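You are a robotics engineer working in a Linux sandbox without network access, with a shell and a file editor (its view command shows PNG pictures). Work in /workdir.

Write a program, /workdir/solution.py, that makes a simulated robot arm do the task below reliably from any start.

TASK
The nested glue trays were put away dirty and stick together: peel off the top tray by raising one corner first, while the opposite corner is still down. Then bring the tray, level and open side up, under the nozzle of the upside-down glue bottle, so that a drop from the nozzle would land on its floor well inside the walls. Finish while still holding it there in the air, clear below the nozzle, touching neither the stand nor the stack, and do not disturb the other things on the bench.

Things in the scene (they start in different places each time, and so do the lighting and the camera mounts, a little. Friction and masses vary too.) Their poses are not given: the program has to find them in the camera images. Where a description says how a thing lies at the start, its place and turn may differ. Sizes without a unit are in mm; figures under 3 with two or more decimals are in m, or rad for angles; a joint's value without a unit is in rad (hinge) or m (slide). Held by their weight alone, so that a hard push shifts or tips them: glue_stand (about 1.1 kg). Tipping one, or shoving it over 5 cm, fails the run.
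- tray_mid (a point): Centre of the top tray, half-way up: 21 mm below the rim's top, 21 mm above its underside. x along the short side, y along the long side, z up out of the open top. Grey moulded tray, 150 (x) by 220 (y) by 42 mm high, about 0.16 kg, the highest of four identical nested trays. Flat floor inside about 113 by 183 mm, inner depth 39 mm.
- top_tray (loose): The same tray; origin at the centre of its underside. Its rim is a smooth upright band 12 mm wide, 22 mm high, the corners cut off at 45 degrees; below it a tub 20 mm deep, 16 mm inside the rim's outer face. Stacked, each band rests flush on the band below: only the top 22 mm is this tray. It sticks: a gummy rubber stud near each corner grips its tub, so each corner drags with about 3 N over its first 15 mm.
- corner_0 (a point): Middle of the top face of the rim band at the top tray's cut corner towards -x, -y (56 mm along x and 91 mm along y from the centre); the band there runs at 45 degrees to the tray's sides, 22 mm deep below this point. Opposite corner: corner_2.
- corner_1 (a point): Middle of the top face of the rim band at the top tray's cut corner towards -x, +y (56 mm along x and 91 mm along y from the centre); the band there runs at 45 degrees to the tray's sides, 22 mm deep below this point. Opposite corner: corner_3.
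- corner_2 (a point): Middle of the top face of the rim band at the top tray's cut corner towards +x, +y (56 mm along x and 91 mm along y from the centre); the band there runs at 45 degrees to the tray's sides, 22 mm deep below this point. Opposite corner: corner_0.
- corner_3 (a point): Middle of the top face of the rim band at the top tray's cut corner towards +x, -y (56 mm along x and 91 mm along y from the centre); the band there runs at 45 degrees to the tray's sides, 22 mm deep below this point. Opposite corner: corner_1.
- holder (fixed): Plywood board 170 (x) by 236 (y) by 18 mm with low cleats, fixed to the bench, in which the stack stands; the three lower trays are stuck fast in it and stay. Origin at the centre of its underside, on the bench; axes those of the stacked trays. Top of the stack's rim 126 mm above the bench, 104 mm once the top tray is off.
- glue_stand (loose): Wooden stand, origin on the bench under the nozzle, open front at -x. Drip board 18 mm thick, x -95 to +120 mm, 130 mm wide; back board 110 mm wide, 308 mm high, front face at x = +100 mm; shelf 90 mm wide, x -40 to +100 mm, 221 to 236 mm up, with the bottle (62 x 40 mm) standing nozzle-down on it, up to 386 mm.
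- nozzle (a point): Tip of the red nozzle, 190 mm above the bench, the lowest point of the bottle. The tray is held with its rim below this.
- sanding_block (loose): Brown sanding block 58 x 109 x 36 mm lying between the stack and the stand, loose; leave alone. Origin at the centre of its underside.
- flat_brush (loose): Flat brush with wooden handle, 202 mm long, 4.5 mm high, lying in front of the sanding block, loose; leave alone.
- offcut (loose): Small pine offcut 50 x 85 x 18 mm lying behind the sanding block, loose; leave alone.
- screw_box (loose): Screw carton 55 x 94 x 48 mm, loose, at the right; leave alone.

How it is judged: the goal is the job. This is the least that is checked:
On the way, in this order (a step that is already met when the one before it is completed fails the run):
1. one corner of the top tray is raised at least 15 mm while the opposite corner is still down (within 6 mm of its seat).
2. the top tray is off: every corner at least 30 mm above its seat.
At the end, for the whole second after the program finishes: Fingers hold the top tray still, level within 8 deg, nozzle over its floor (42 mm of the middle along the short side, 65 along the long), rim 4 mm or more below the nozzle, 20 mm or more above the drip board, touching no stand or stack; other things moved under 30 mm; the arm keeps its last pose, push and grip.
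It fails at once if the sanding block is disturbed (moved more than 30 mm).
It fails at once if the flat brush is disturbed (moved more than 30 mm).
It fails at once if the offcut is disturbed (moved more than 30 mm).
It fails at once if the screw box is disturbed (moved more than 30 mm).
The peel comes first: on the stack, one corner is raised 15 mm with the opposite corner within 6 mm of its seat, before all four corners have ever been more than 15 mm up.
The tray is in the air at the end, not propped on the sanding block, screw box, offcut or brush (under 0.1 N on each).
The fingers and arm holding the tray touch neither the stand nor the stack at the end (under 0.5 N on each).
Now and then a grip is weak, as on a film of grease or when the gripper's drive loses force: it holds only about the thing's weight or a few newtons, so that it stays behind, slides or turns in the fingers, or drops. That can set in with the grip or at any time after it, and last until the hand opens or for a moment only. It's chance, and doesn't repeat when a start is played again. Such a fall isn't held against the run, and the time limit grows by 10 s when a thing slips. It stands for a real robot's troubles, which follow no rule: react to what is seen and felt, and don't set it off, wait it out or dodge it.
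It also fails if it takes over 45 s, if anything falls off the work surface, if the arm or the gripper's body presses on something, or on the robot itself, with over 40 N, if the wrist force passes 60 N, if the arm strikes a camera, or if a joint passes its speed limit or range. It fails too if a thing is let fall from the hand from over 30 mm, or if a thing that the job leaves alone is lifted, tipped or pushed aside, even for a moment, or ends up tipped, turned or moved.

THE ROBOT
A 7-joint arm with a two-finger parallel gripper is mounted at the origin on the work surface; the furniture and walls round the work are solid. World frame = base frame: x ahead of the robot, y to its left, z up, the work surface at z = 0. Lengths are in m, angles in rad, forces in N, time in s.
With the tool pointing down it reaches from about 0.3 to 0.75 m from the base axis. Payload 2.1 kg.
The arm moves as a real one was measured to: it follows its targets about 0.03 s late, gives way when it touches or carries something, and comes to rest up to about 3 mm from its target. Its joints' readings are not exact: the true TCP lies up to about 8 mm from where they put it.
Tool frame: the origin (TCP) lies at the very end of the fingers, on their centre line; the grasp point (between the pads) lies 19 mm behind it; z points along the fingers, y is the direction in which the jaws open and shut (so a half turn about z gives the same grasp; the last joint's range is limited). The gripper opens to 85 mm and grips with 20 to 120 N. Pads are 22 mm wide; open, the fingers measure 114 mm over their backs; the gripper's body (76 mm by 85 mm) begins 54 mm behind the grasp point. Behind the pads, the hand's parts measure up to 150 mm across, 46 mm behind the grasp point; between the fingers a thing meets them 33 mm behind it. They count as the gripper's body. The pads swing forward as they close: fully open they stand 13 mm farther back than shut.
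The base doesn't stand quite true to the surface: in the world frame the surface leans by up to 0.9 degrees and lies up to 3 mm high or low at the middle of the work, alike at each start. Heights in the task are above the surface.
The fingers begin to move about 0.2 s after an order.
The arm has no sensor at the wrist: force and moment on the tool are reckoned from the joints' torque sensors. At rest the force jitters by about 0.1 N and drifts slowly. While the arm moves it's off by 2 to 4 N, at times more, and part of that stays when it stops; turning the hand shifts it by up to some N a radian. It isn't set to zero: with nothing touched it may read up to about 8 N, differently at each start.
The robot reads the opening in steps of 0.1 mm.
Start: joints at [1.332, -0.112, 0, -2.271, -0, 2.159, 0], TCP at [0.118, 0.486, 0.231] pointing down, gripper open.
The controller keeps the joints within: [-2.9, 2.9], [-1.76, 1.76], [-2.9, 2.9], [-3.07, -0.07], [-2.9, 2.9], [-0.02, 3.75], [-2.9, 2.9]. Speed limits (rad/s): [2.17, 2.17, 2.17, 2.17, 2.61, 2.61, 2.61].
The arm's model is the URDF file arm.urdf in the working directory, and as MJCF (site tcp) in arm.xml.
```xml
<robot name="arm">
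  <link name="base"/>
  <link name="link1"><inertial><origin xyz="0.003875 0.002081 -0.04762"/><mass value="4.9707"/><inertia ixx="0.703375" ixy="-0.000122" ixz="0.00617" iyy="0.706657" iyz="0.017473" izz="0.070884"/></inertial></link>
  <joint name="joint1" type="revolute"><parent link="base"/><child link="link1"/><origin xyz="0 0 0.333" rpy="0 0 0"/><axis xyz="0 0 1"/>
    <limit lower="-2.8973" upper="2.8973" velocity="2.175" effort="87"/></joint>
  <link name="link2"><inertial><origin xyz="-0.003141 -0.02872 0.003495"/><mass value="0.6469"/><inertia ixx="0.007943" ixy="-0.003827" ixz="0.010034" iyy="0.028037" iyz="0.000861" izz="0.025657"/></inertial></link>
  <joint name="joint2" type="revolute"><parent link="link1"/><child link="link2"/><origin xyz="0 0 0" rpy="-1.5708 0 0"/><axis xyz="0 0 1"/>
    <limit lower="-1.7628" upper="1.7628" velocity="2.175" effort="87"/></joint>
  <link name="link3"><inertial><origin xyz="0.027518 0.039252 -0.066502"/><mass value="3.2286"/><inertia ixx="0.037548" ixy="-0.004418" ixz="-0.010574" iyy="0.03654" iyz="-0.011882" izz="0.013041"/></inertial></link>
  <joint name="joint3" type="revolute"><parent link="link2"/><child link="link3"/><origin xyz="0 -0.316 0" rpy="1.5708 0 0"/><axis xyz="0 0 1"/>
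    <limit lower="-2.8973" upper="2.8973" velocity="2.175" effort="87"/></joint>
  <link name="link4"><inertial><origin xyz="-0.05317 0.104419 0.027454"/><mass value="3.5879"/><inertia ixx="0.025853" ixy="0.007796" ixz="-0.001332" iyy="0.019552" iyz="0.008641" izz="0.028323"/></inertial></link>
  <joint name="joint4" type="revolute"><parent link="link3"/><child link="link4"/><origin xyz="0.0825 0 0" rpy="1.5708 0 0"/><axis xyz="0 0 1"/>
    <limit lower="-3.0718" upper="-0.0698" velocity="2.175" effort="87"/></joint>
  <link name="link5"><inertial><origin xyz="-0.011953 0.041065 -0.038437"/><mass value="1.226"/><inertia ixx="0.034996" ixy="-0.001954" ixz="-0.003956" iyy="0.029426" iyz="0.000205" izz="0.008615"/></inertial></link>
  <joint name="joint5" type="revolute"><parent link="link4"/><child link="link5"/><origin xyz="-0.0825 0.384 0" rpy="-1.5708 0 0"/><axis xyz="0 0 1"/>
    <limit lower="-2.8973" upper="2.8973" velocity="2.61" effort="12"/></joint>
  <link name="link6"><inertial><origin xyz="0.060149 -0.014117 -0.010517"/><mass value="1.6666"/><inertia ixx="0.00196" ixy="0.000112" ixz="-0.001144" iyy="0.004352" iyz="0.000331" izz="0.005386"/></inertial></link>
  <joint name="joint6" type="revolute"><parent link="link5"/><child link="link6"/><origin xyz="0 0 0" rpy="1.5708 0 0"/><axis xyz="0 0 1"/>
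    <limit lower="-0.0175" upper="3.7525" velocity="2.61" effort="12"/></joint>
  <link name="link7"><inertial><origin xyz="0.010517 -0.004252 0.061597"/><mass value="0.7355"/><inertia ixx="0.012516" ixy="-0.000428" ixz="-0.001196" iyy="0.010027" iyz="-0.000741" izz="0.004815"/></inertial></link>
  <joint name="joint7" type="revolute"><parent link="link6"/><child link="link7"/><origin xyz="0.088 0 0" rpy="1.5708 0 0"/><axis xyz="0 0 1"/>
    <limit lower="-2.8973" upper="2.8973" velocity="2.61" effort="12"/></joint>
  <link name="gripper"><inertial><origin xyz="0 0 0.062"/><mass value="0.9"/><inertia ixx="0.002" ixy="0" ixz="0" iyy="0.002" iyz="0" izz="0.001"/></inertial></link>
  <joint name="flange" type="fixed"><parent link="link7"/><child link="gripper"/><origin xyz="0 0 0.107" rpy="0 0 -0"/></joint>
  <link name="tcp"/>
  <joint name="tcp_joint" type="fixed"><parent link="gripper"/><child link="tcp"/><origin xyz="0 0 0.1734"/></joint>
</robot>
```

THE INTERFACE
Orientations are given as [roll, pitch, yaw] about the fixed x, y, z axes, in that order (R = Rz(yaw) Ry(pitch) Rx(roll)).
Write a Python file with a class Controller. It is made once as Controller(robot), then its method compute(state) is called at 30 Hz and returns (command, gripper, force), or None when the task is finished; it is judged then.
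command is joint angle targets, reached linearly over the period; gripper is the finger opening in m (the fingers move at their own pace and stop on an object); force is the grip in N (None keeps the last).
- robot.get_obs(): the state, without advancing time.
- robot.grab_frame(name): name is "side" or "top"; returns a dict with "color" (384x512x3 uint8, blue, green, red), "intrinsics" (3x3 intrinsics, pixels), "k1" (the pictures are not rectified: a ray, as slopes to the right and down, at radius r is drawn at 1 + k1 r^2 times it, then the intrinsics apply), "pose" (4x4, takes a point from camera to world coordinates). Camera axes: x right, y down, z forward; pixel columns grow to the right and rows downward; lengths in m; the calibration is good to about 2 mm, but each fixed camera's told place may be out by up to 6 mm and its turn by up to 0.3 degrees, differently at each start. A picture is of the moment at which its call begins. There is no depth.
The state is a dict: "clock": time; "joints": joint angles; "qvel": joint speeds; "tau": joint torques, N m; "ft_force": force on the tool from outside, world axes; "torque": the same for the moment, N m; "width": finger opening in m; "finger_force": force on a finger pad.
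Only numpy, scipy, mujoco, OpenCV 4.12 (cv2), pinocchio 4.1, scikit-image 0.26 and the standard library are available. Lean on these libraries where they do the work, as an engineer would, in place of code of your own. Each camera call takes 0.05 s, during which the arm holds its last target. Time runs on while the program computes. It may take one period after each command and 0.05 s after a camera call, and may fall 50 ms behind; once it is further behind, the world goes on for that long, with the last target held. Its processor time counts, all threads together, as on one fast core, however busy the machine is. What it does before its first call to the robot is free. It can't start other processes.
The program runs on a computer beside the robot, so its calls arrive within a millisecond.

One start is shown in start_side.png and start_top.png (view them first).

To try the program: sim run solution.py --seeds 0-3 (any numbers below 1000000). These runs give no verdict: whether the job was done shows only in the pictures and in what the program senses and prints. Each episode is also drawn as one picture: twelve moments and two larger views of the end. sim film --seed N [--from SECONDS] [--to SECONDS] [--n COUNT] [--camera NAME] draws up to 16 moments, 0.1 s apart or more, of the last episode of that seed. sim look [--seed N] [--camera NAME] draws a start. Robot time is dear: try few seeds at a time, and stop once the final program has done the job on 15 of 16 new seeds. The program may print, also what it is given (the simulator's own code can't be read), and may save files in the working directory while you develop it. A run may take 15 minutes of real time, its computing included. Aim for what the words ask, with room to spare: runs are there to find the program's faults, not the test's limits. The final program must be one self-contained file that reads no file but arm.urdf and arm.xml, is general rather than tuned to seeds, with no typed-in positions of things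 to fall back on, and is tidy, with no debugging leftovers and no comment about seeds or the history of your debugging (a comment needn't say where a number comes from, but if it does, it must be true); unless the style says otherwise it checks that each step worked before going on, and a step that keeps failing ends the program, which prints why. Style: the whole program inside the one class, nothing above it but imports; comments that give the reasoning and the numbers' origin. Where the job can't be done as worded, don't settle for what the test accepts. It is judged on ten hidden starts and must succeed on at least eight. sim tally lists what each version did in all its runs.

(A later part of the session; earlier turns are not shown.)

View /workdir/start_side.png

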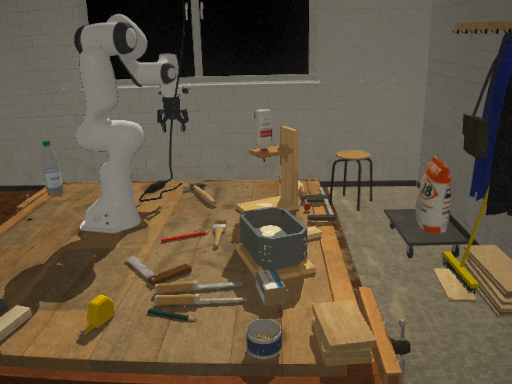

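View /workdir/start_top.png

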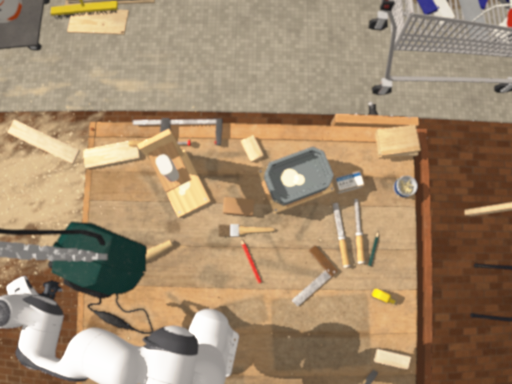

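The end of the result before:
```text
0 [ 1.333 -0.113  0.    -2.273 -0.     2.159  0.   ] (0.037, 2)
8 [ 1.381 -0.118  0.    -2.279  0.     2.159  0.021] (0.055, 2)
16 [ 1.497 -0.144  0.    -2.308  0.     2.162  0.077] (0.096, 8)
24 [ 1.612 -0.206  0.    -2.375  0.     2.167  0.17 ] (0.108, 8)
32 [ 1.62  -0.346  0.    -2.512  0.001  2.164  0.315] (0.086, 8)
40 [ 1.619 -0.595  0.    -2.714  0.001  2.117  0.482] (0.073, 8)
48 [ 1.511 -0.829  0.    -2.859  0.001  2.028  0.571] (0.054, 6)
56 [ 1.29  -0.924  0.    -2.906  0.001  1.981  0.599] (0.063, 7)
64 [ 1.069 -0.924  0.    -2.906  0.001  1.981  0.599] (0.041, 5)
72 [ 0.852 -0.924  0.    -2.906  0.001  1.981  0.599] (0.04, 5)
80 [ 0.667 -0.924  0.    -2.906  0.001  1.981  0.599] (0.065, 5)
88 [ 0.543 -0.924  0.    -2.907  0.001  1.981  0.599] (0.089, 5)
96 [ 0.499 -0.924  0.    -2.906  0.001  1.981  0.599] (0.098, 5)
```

```bash
cd /workdir; cat p1.py p2.py wrap.py > dev.py; time sim run dev.py --seeds 0-1
```

```text
seed 0: ran (17.86 s, 0.92 s of it while the program computed)
  peaks (forces smoothed over 0.04 s; joint_speed as a share of its limit): {'wrist_N': 6.91, 'joint_speed': 0.49}
  printed:
    opt 0 (3.141592653589793, 0, 0) 0.05 0.017863245028440777 1.4806449708812812
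    opt 3.141592653589793 (0, 3.141592653589793, 0) 0.05 0.017610582094141312 3.9375322456860666
    dz 0.005033995503009744
    dy -0.0050584499867722555 0.016215
    gripped t 10.6 found 0.87 dp [0.5 0.8 0.4] drot [-1.   2.5  0.5] corners [ 4.8  0.   1.2 -3.6] ctr [1.  0.7 0.6] w 9.4 ff 98.0
    peeled t 12.3 found 0.83 dp [ 0.  -0.7 -0.1] drot [-0.2  1.2  0.3] corners [32.9 18.9 13.9 -0. ] ctr [ 3.   3.  16.4] w 9.4 ff 98.7
    lifted t 13.4 found 0.82 dp [-0.2  1.  -0.2] drot [-1.3  0.6  1. ] corners [46.4 44.8 41.6 40. ] ctr [-0.7 -0.1 43.2] w 9.4 ff 98.5
    end t 16.4 found 0.86 dp [-0.1  0.3 -2.5] drot [-1.4  0.1  0.4] corners [138.6 138.5 134.1 134.1] ctr [-36.1  -0.2 136.3] w 9.4 ff 98.5
    ID 1dd1f2
seed 1: ran (18.3 s, 0.97 s of it while the program computed)
  peaks (forces smoothed over 0.04 s; joint_speed as a share of its limit): {'wrist_N': 6.52, 'joint_speed': 0.49}
  printed:
    opt 0 (3.141592653589793, 0, 0) 0.05 0.024801125321663092 4.963385257266898
    opt 3.141592653589793 (3.141592653589793, 0, 0) 0.05 0.024214002471740936 2.3014483737276894
    opt 3.141592653589793 (0, 3.141592653589793, 0) 0.05 0.024214002471740936 2.356657978249716
    dz 0.006992233081505303
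    dy 0.011266404557233085 0.03082
    gripped t 10.8 found 0.94 dp [ 0.1  0.2 -1. ] drot [-0.9 -0.1  0.4] corners [ 1.2  1.5 -1.1 -0.7] ctr [0.1 0.5 0.2] w 9.4 ff 99.4
    peeled t 12.5 found 0.86 dp [-1.5 -0.6 -1.7] drot [-0.6 -0.2  0.2] corners [30.  19.2  9.8 -1. ] ctr [ 2.5  3.4 14.5] w 9.4 ff 99.0
    lifted t 13.7 found 0.86 dp [-0.   0.5 -1.1] drot [-1.2 -0.2  0.9] corners [43.7 44.3 39.2 39.8] ctr [-0.4 -0.1 41.8] w 9.4 ff 98.7
    end t 16.9 found 0.82 dp [5.5 0.8 0.2] drot [-1.   0.5  0. ] corners [141.5 140.8 138.1 137.4] ctr [-36.4  -6.2 139.4] w 9.4 ff 98.7
    ID 5ef321
seed 0 drawn, picture: /workdir/pics/film_20_0.png
seed 1 drawn, picture: /workdir/pics/film_20_1.png
2 run

real	0m27.713s
user	0m0.031s
sys	0m0.004s
```

View /workdir/pics/film_20_1.png

```bash
cd /workdir; cat > lg.py <<'E'
import pickle,sys,numpy as np
np.set_printoptions(precision=1,suppress=True,linewidth=200,formatter={'float':lambda x:'%6.1f'%x})
log,fr=pickle.load(open(f'd/r{sys.argv[1]}.pkl','rb'))[:2]
a,b,k=float(sys.argv[2]),float(sys.argv[3]),int(sys.argv[4])
for tag,st,T,H,o in [l for l in log if a<=l[1]['clock']<=b][::k]:
    print('%-7s%5.2f'%(tag[:7],st['clock']),'z%.1f'%(T[2,3]*1e3),(H-T)[:3,3]*1e3,st['ft_force'],H[:3,:3].T@st['torque']*100,'%.0f %.1f %.0f'%(o*1e3,st['width']*1e3,st['finger_force']))
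E
python3 lg.py 5ef321 6 17 4
```

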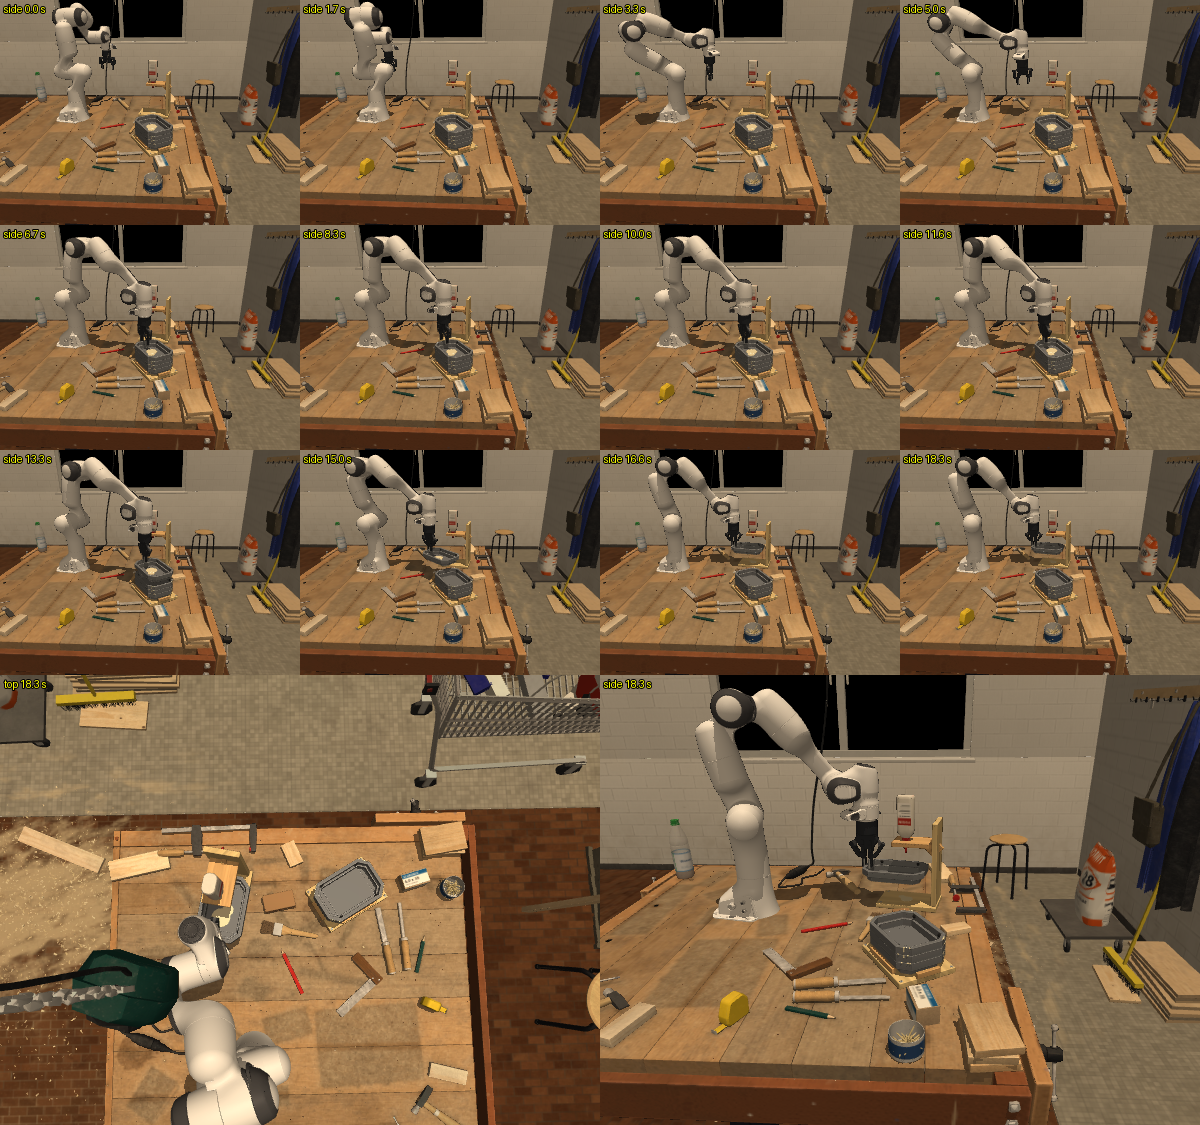

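```text
go      6.01 z155.2 [  -2.8    4.3    1.3] [  -3.9    6.2   -1.5] [ -10.8  -16.0   69.7] 64 64.1 0
down    6.14 z152.8 [  -0.9   -1.8   -1.3] [  -2.7    6.2   -1.9] [  -6.4  -20.4   67.7] 64 64.1 0
down    6.28 z145.4 [   0.1   -0.1    5.6] [  -3.2    7.7   -0.3] [ -22.4  -28.7   68.0] 64 64.1 0
down    6.41 z130.8 [  -0.8    0.9   10.4] [  -4.1    7.5    0.6] [ -25.5  -14.4   69.9] 64 64.1 0
down    6.54 z114.6 [  -0.6    0.8    6.7] [  -1.3    7.7   -1.7] [ -19.9  -27.2   63.6] 64 64.1 0
down    6.67 z103.1 [  -0.1    0.6    2.9] [  -1.1    7.9   -1.1] [ -22.1  -21.8   67.2] 64 64.1 0
down    6.81 z100.2 [   0.0    0.5   -0.9] [  -1.0    7.9   -1.1] [ -21.8  -20.4   65.0] 64 64.1 0
down    6.94 z100.2 [   0.3    0.3   -0.7] [  -0.8    8.2   -0.4] [ -22.2  -22.6   67.4] 64 64.1 0
touch   7.08 z98.5 [   0.4    0.3    1.1] [  -0.8    8.0   -0.2] [ -21.2  -22.6   66.6] 64 64.1 0
touch   7.21 z95.2 [  -0.2    0.6    2.9] [  -1.4    7.5    0.2] [ -23.2  -18.4   63.6] 64 64.1 0
touch   7.34 z91.8 [  -0.1    0.5    1.9] [  -1.6    7.7   -0.0] [ -22.8  -15.7   64.1] 64 64.1 0
touch   7.47 z88.5 [   0.0    0.5    1.8] [  -2.4    7.2   -0.2] [ -21.3  -17.0   64.0] 64 64.1 0
touch   7.61 z85.2 [  -0.0    0.5    2.2] [  -2.5    7.6   -0.0] [ -22.7  -16.0   66.7] 64 64.1 0
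up      7.74 z89.6 [   0.4   -0.0   -2.7] [  -2.1    7.9    0.7] [ -41.3  -15.3   62.0] 64 64.1 1
up      7.88 z100.2 [   1.9   -1.7   -8.7] [  -1.1    6.9   -1.9] [ -16.2  -24.4   60.0] 64 64.1 0
up      8.01 z110.8 [   1.5   -1.9   -4.8] [  -0.6    6.0    0.3] [ -17.7  -18.1   50.2] 64 64.1 0
up      8.14 z115.2 [   0.8   -0.9    1.0] [  -1.1    7.2    1.8] [ -24.2  -12.4   59.8] 64 64.1 0
up      8.28 z115.2 [  -0.1   -0.2    0.4] [  -1.8    6.8    0.5] [ -23.8  -11.5   58.4] 64 64.1 0
up      8.41 z115.2 [  -0.6    0.2   -1.0] [  -1.9    6.7    0.7] [ -23.2   -9.6   56.6] 64 64.1 0
up      8.54 z115.2 [   0.5    0.2   -0.3] [  -1.9    6.7    0.8] [ -22.4  -10.8   57.0] 64 64.1 0
up      8.68 z115.2 [   0.6    0.0   -0.2] [  -2.1    6.5    0.8] [ -22.5   -8.3   56.5] 64 64.1 0
close   8.81 z115.2 [   0.6    0.0   -0.2] [  -2.0    6.7    0.8] [ -22.4   -9.1   58.2] 61 64.1 0
close   8.94 z115.2 [   0.6    0.0   -0.2] [  -2.2    6.4    0.9] [ -22.9   -8.1   58.2] 56 64.1 0
close   9.07 z115.2 [   0.6    0.0   -0.2] [  -2.2    6.5    0.7] [ -22.5   -8.5   57.8] 51 60.1 0
close   9.21 z115.2 [   0.6    0.0   -0.2] [  -2.2    6.5    0.8] [ -22.8   -8.4   57.2] 45 54.9 0
close   9.34 z115.2 [   0.6    0.0   -0.2] [  -2.2    6.6    0.8] [ -24.0   -8.0   57.8] 40 49.5 0
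close   9.47 z115.2 [   0.6    0.0   -0.2] [  -2.1    6.6    0.9] [ -23.5   -8.2   57.8] 35 44.2 0
close   9.61 z115.2 [   0.6    0.0   -0.2] [  -2.1    6.7    0.9] [ -24.2   -7.8   57.6] 29 38.9 0
close   9.74 z115.2 [   0.8   -0.4    0.0] [  -1.4    5.6    1.0] [   0.4  -12.2   58.1] 24 33.5 0
centre  9.88 z115.2 [   0.7   -0.5    0.6] [  -0.7    3.8   -1.1] [  61.4  -29.4   56.6] 23 28.2 1
centre 10.01 z115.2 [  -1.1    2.5    1.0] [  -3.4    6.7   -0.2] [ -33.0  -16.6   60.3] 23 22.8 0
centre 10.14 z115.2 [   0.1    0.7    0.5] [  -2.0    5.7    0.5] [ -16.8  -12.3   55.4] 0 22.7 0
centre 10.28 z115.2 [   0.6   -0.5   -0.0] [  -1.8    6.0   -0.1] [ -19.7  -14.6   52.4] 0 22.7 0
centre 10.41 z115.2 [   0.6   -0.4   -0.0] [  -1.7    6.1    0.2] [ -18.6  -15.0   52.3] 0 14.3 0
centre 10.54 z115.2 [   0.5   -0.2    0.9] [  -2.2    6.5    3.1] [ -34.1    9.7   81.9] 0 9.4 99
centre 10.68 z115.2 [   0.5   -0.2    0.9] [  -2.2    6.5    3.2] [ -34.3   10.3   81.2] 0 9.4 99
centre 10.81 z115.2 [   0.5   -0.2    0.9] [  -2.3    6.5    3.2] [ -34.1   11.1   81.0] 0 9.4 99
gripped11.04 z115.8 [   0.5   -0.2    0.3] [  -2.2    6.7    2.7] [ -39.5    5.9   79.4] 0 9.4 99
gripped11.18 z117.6 [   0.5   -0.2   -1.3] [  -0.9    6.3   -0.6] [   0.1   -6.3   74.8] 0 9.4 99
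gripped11.31 z120.3 [   0.2   -0.2   -3.5] [  -0.3    5.6   -4.5] [  39.2   -9.2   65.3] 0 9.4 98
gripped11.44 z123.9 [   0.2   -0.4   -5.0] [  -0.6    5.7   -4.4] [  35.9   13.3   64.0] 0 9.4 98
gripped11.57 z127.9 [   0.1   -0.4   -5.2] [   0.3    5.8   -6.2] [  47.1   13.2   59.0] 0 9.4 98
gripped11.71 z131.9 [   0.0   -0.4   -5.0] [  -0.8    5.4   -5.3] [  40.0   14.0   56.5] 0 9.4 98
gripped11.84 z135.7 [   0.9   -0.3   -3.4] [  -0.4    4.3   -3.6] [  43.4   -1.0   64.0] 0 9.4 99
gripped11.97 z138.9 [   0.7   -0.5   -2.8] [  -0.9    4.8   -2.4] [  30.5   18.5   60.6] 0 9.4 99
gripped12.11 z141.1 [  -0.2   -1.0   -2.2] [  -2.1    3.9   -1.5] [  25.9   40.1   48.4] 0 9.4 99
gripped12.24 z142.3 [  -0.3   -1.2   -1.3] [  -2.4    4.3   -0.8] [  25.2   32.5   57.6] 0 9.4 99
gripped12.38 z142.5 [  -0.1   -1.2   -0.7] [  -2.5    4.1   -0.4] [  24.3   24.2   53.1] 0 9.4 99
gripped12.51 z142.5 [  -0.1   -1.2   -0.7] [  -2.5    4.3   -0.2] [  23.3   22.1   54.2] 0 9.4 99
peeled 12.74 z143.4 [  -0.1   -1.4   -1.5] [  -2.6    4.1   -0.6] [  23.1   24.3   55.0] 0 9.4 99
peeled 12.88 z146.1 [  -0.1   -2.0   -2.8] [  -1.5    3.2   -3.6] [  26.5    0.5   60.5] 0 9.4 99
peeled 13.01 z149.8 [   0.3   -0.8   -3.4] [  -1.6    4.0   -2.4] [ -16.2    3.8   38.4] 0 9.4 99
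peeled 13.14 z153.8 [   0.7    0.5   -2.1] [  -1.8    5.5   -2.1] [ -25.8  -13.7   46.3] 0 9.4 99
peeled 13.28 z157.1 [   0.1    0.1   -1.9] [  -1.9    6.3   -2.2] [ -32.2  -13.3   55.6] 0 9.4 99
peeled 13.41 z158.9 [   0.3    0.4   -1.4] [  -1.7    6.3   -2.0] [ -37.9  -17.3   53.1] 0 9.4 99
peeled 13.54 z159.2 [   0.2    0.7   -0.6] [  -1.2    7.1   -1.6] [ -41.1  -17.9   57.5] 0 9.4 99
peeled 13.68 z159.2 [  -0.0    0.7   -0.8] [  -1.4    6.7   -1.9] [ -40.7  -16.5   57.9] 0 9.4 99
lifted 14.00 z159.2 [   1.5   -2.6   -0.9] [  -0.7    6.4   -1.9] [ -31.8  -18.5   57.9] 0 9.4 99
lifted 14.13 z159.2 [   3.6   -7.3   -1.6] [  -1.1    5.9   -2.4] [ -24.4  -16.0   58.7] 0 9.4 99
lifted 14.27 z159.2 [   5.8   -8.7   -1.1] [  -1.1    6.9   -2.6] [ -31.7  -25.1   62.5] 0 9.4 99
lifted 14.40 z159.2 [   7.7  -10.6   -0.7] [  -3.4    6.2   -3.1] [ -31.7  -25.1   62.7] 0 9.4 99
lifted 14.53 z159.2 [   9.3  -12.0   -0.9] [  -2.2    7.1   -3.8] [ -30.5  -33.2   65.9] 0 9.4 99
lifted 14.67 z159.1 [  10.4  -12.1   -0.7] [  -2.5    7.3   -3.1] [ -36.1  -30.7   66.5] 0 9.4 99
lifted 14.80 z159.0 [  10.4  -11.8   -0.4] [  -2.6    6.8   -3.0] [ -36.7  -27.6   60.1] 0 9.4 99
lifted 14.93 z158.8 [   9.4  -11.1   -0.3] [  -5.2    8.1   -2.5] [ -46.7  -22.7   78.5] 0 9.4 99
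lifted 15.07 z158.3 [   7.9  -10.1   -0.2] [  -4.0    6.1   -3.2] [ -41.6  -28.4   58.9] 0 9.4 99
lifted 15.20 z157.4 [   5.2   -9.2   -0.3] [  -4.2    6.3   -3.7] [ -44.4  -29.5   60.4] 0 9.4 99
lifted 15.33 z156.0 [   2.1   -8.5    0.2] [  -5.0    6.2   -4.4] [ -43.1  -36.5   64.1] 0 9.4 99
lifted 15.47 z154.0 [  -1.2   -8.1    0.6] [  -4.7    5.3   -3.4] [ -41.6  -29.0   57.5] 0 9.4 99
lifted 15.60 z151.3 [  -4.3   -8.0    1.8] [  -6.0    5.2   -3.7] [ -40.0  -34.5   66.0] 0 9.4 99
lifted 15.73 z147.9 [  -6.3   -7.9    1.6] [  -6.8    6.8   -3.6] [ -46.8  -34.0   77.9] 0 9.4 99
lifted 15.87 z144.0 [  -5.9   -7.5    1.5] [  -7.4    5.8   -3.5] [ -40.4  -35.5   80.3] 0 9.4 99
lifted 16.00 z139.9 [  -5.5   -6.8    1.6] [  -7.5    5.4   -2.8] [ -41.7  -30.9   77.5] 0 9.4 99
lifted 16.13 z135.9 [  -4.8   -5.6    1.4] [  -6.7    4.7   -2.9] [ -38.4  -31.5   65.9] 0 9.4 99
lifted 16.27 z132.6 [  -3.8   -4.1    0.9] [  -7.4    6.5   -2.8] [ -40.7  -36.6   79.4] 0 9.4 99
lifted 16.40 z130.2 [  -2.8   -2.4    0.4] [  -7.0    5.1   -3.0] [ -38.6  -35.4   72.2] 0 9.4 99
lifted 16.53 z129.1 [  -1.9   -0.6   -0.2] [  -6.9    6.2   -2.9] [ -39.9  -36.1   73.1] 0 9.4 99
lifted 16.67 z129.1 [  -1.4    0.2   -0.6] [  -7.3    5.8   -2.3] [ -40.1  -30.6   76.8] 0 9.4 99
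lifted 16.80 z129.1 [  -1.3   -0.2   -0.6] [  -7.4    5.4   -2.3] [ -41.9  -25.5   75.8] 0 9.4 99
```

```bash
cd /workdir; time sim run dev.py --seeds 2-7 | grep -v "opt\|drawn"
```

```text
seed 2: ran (19.12 s, 0.82 s of it while the program computed)
  peaks (forces smoothed over 0.04 s; joint_speed as a share of its limit): {'wrist_N': 9.81, 'joint_speed': 0.49}
  printed:
    dz 0.005398751386194903
    dy 0.00807414785165313 0.02415
    gripped t 11.1 found 0.72 dp [-0.5 -0.7 -0.8] drot [ 0.  -0.3  0.4] corners [-0.5  0.   0.   0.6] ctr [-0.3 -1.1  0. ] w 9.3 ff 99.4
    peeled t 12.8 found 0.71 dp [-0.7 -1.5 -0.6] drot [-0.  -0.9  0.1] corners [30.3 20.4 11.6  1.8] ctr [ 2.3  2.4 16. ] w 9.3 ff 99.4
    lifted t 14.0 found 0.68 dp [-0.3 -0.4 -1.3] drot [-0.3 -0.4  0.2] corners [41.5 42.  40.1 40.6] ctr [-1.1 -1.6 41.1] w 9.3 ff 99.2
    end t 17.6 found 0.79 dp [ 5.2 -2.5  0.3] drot [-0.4  0.4  0.7] corners [141.  140.2 139.2 138.5] ctr [-40.   -5.3 139.7] w 9.3 ff 99.2
    ID 9f6e29
seed 3: ran (18.97 s, 0.77 s of it while the program computed)
  peaks (forces smoothed over 0.04 s; joint_speed as a share of its limit): {'wrist_N': 11.27, 'joint_speed': 0.49}
  printed:
    dz 0.005521684715327227
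    dy 0 0.013455
    gripped t 11.7 found 0.77 dp [ 0.1 -1.   0.1] drot [ 0.3 -0.2 -0.4] corners [0.2 0.4 1.3 1.6] ctr [-0.2 -0.3  0.9] w 11.7 ff 12.1
    peeled t 13.4 found 0.79 dp [-0.5 -2.3 -0.7] drot [ 0.4 -0.6  0. ] corners [29.5 18.9 12.4  1.8] ctr [ 2.6  2.3 15.7] w 9.3 ff 100.4
    lifted t 14.6 found 0.77 dp [-0.2 -0.7 -1. ] drot [-0.1 -0.6  0. ] corners [41.  41.8 40.2 41. ] ctr [-0.8 -2.  41. ] w 9.3 ff 100.1
    end t 17.6 found 0.70 dp [8.4 1.6 0.1] drot [-0.7 -0.7  0.2] corners [139.5 141.  136.6 138.1] ctr [-35.5  -9.1 138.8] w 9.3 ff 100.2
    ID 42abf7
seed 4: ran (18.38 s, 1.02 s of it while the program computed)
  peaks (forces smoothed over 0.04 s; joint_speed as a share of its limit): {'wrist_N': 6.47, 'joint_speed': 0.49}
  printed:
    dz 0.005111497537505935
    dy 0 0.013455
    gripped t 10.8 found 0.89 dp [ 0.4 -0.8 -0.3] drot [-3.1  2.1  0.1] corners [ 7.5  3.5 -2.1 -6.2] ctr [ 0.9 -0.1  0.7] w 9.3 ff 100.2
    peeled t 12.6 found 0.87 dp [ 0.7 -1.9 -2.4] drot [-1.   1.9  0.6] corners [32.7 17.  11.6 -4.1] ctr [ 3.7  2.  14.3] w 9.3 ff 99.6
    lifted t 13.7 found 0.94 dp [-0.6 -1.8  0.3] drot [-2.4  0.6 -0.3] corners [48.3 46.8 39.7 38.2] ctr [-0.6 -2.8 43.3] w 9.3 ff 99.4
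    end t 17.0 found 0.95 dp [ 5.7 -8.3 -3.9] drot [-1.1 -0.7  0.1] corners [136.5 137.8 132.4 133.8] ctr [-45.2  -5.9 135.1] w 9.3 ff 99.4
    ID ae16c3
seed 5: ran (19.36 s, 0.79 s of it while the program computed)
  peaks (forces smoothed over 0.04 s; joint_speed as a share of its limit): {'wrist_N': 8.51, 'joint_speed': 0.49}
  printed:
    dz 0.005006019092830091
    dy 0 0.01357
    gripped t 11.5 found 0.97 dp [-0.1 -3.3 -0.4] drot [-0.1 -0.2  0. ] corners [0.2 0.6 0.8 1.2] ctr [-0.3  0.4  0.7] w 9.4 ff 100.4
    peeled t 13.2 found 0.93 dp [-0.4 -4.8 -0.8] drot [-0.2 -0.2  0.3] corners [31.2 20.  12.1  0.9] ctr [ 2.7  0.2 16. ] w 9.4 ff 100.1
    lifted t 14.4 found 0.93 dp [-0.1 -3.9 -0.4] drot [-0.2 -0.1  0. ] corners [43.6 43.7 42.4 42.6] ctr [ 0.7 -4.9 43.1] w 9.3 ff 100.0
    end t 18.0 found 0.94 dp [-6.5 -7.8 -0.3] drot [-0.9  0.5  0.8] corners [141.3 140.5 137.8 137. ] ctr [-45.2   5.8 139.1] w 9.3 ff 100.0
    ID 745a49
seed 6: ran (18.52 s, 0.82 s of it while the program computed)
  peaks (forces smoothed over 0.04 s; joint_speed as a share of its limit): {'wrist_N': 9.7, 'joint_speed': 0.49}
  printed:
    dz 0.005803912172781464
    dy 0 0.013455
    gripped t 10.7 found 0.83 dp [-0.   2.5  0.5] drot [-1.6  0.4  1.4] corners [ 4.3  3.6 -1.  -1.7] ctr [0.8 0.8 1.3] w 9.4 ff 100.4
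    peeled t 12.4 found 0.89 dp [0.7 0.7 0.9] drot [-1.   0.5  1.1] corners [34.1 21.2 12.8 -0.1] ctr [ 4.2  3.6 17. ] w 9.4 ff 99.7
    lifted t 13.6 found 0.82 dp [-0.2  2.7 -1.3] drot [-1.7  0.9  1.6] corners [45.7 43.6 39.5 37.4] ctr [-0.4  2.  41.5] w 9.4 ff 99.6
    end t 17.1 found 0.98 dp [-1.4 -2.2 -0.4] drot [-1.3 -0.9  0.7] corners [140.  141.6 135.5 137.1] ctr [-39.1   1.7 138.6] w 9.4 ff 99.6
    ID e11386
seed 7: ran (19.59 s, 0.46 s of it while the program computed)
  peaks (forces smoothed over 0.04 s; joint_speed as a share of its limit): {'wrist_N': 8.28, 'joint_speed': 0.49}
  printed:
    dz 0.005184468062463796
    dy -0.00710023957512068 0.018860000000000002
    gripped t 11.3 found 0.95 dp [ 0.2 -0.1 -0.2] drot [-0.  -0.5 -0.3] corners [ 0.2  1.2 -0.7  0.3] ctr [ 0.2 -0.3  0.2] w 9.4 ff 99.2
    peeled t 13.0 found 0.72 dp [ 0.4 -0.7  0.6] drot [-0.7 -0.5  0.3] corners [32.2 21.5 11.4  0.6] ctr [ 3.6  3.1 16.4] w 9.4 ff 98.8
    lifted t 14.2 found 0.83 dp [-0.3  1.   0.5] drot [-1.   0.2  0.7] corners [45.6 44.6 41.9 40.9] ctr [-0.9 -0.3 43.2] w 9.4 ff 98.7
    end t 18.2 found 0.91 dp [ 2.7 -9.6 -0.8] drot [-1.6  0.2  0.6] corners [141.3 140.8 135.6 135.1] ctr [-45.8  -3.3 138.2] w 9.4 ff 98.7
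    ID ba099d
6 run

real	1m9.316s
user	0m0.036s
sys	0m0.005s
```

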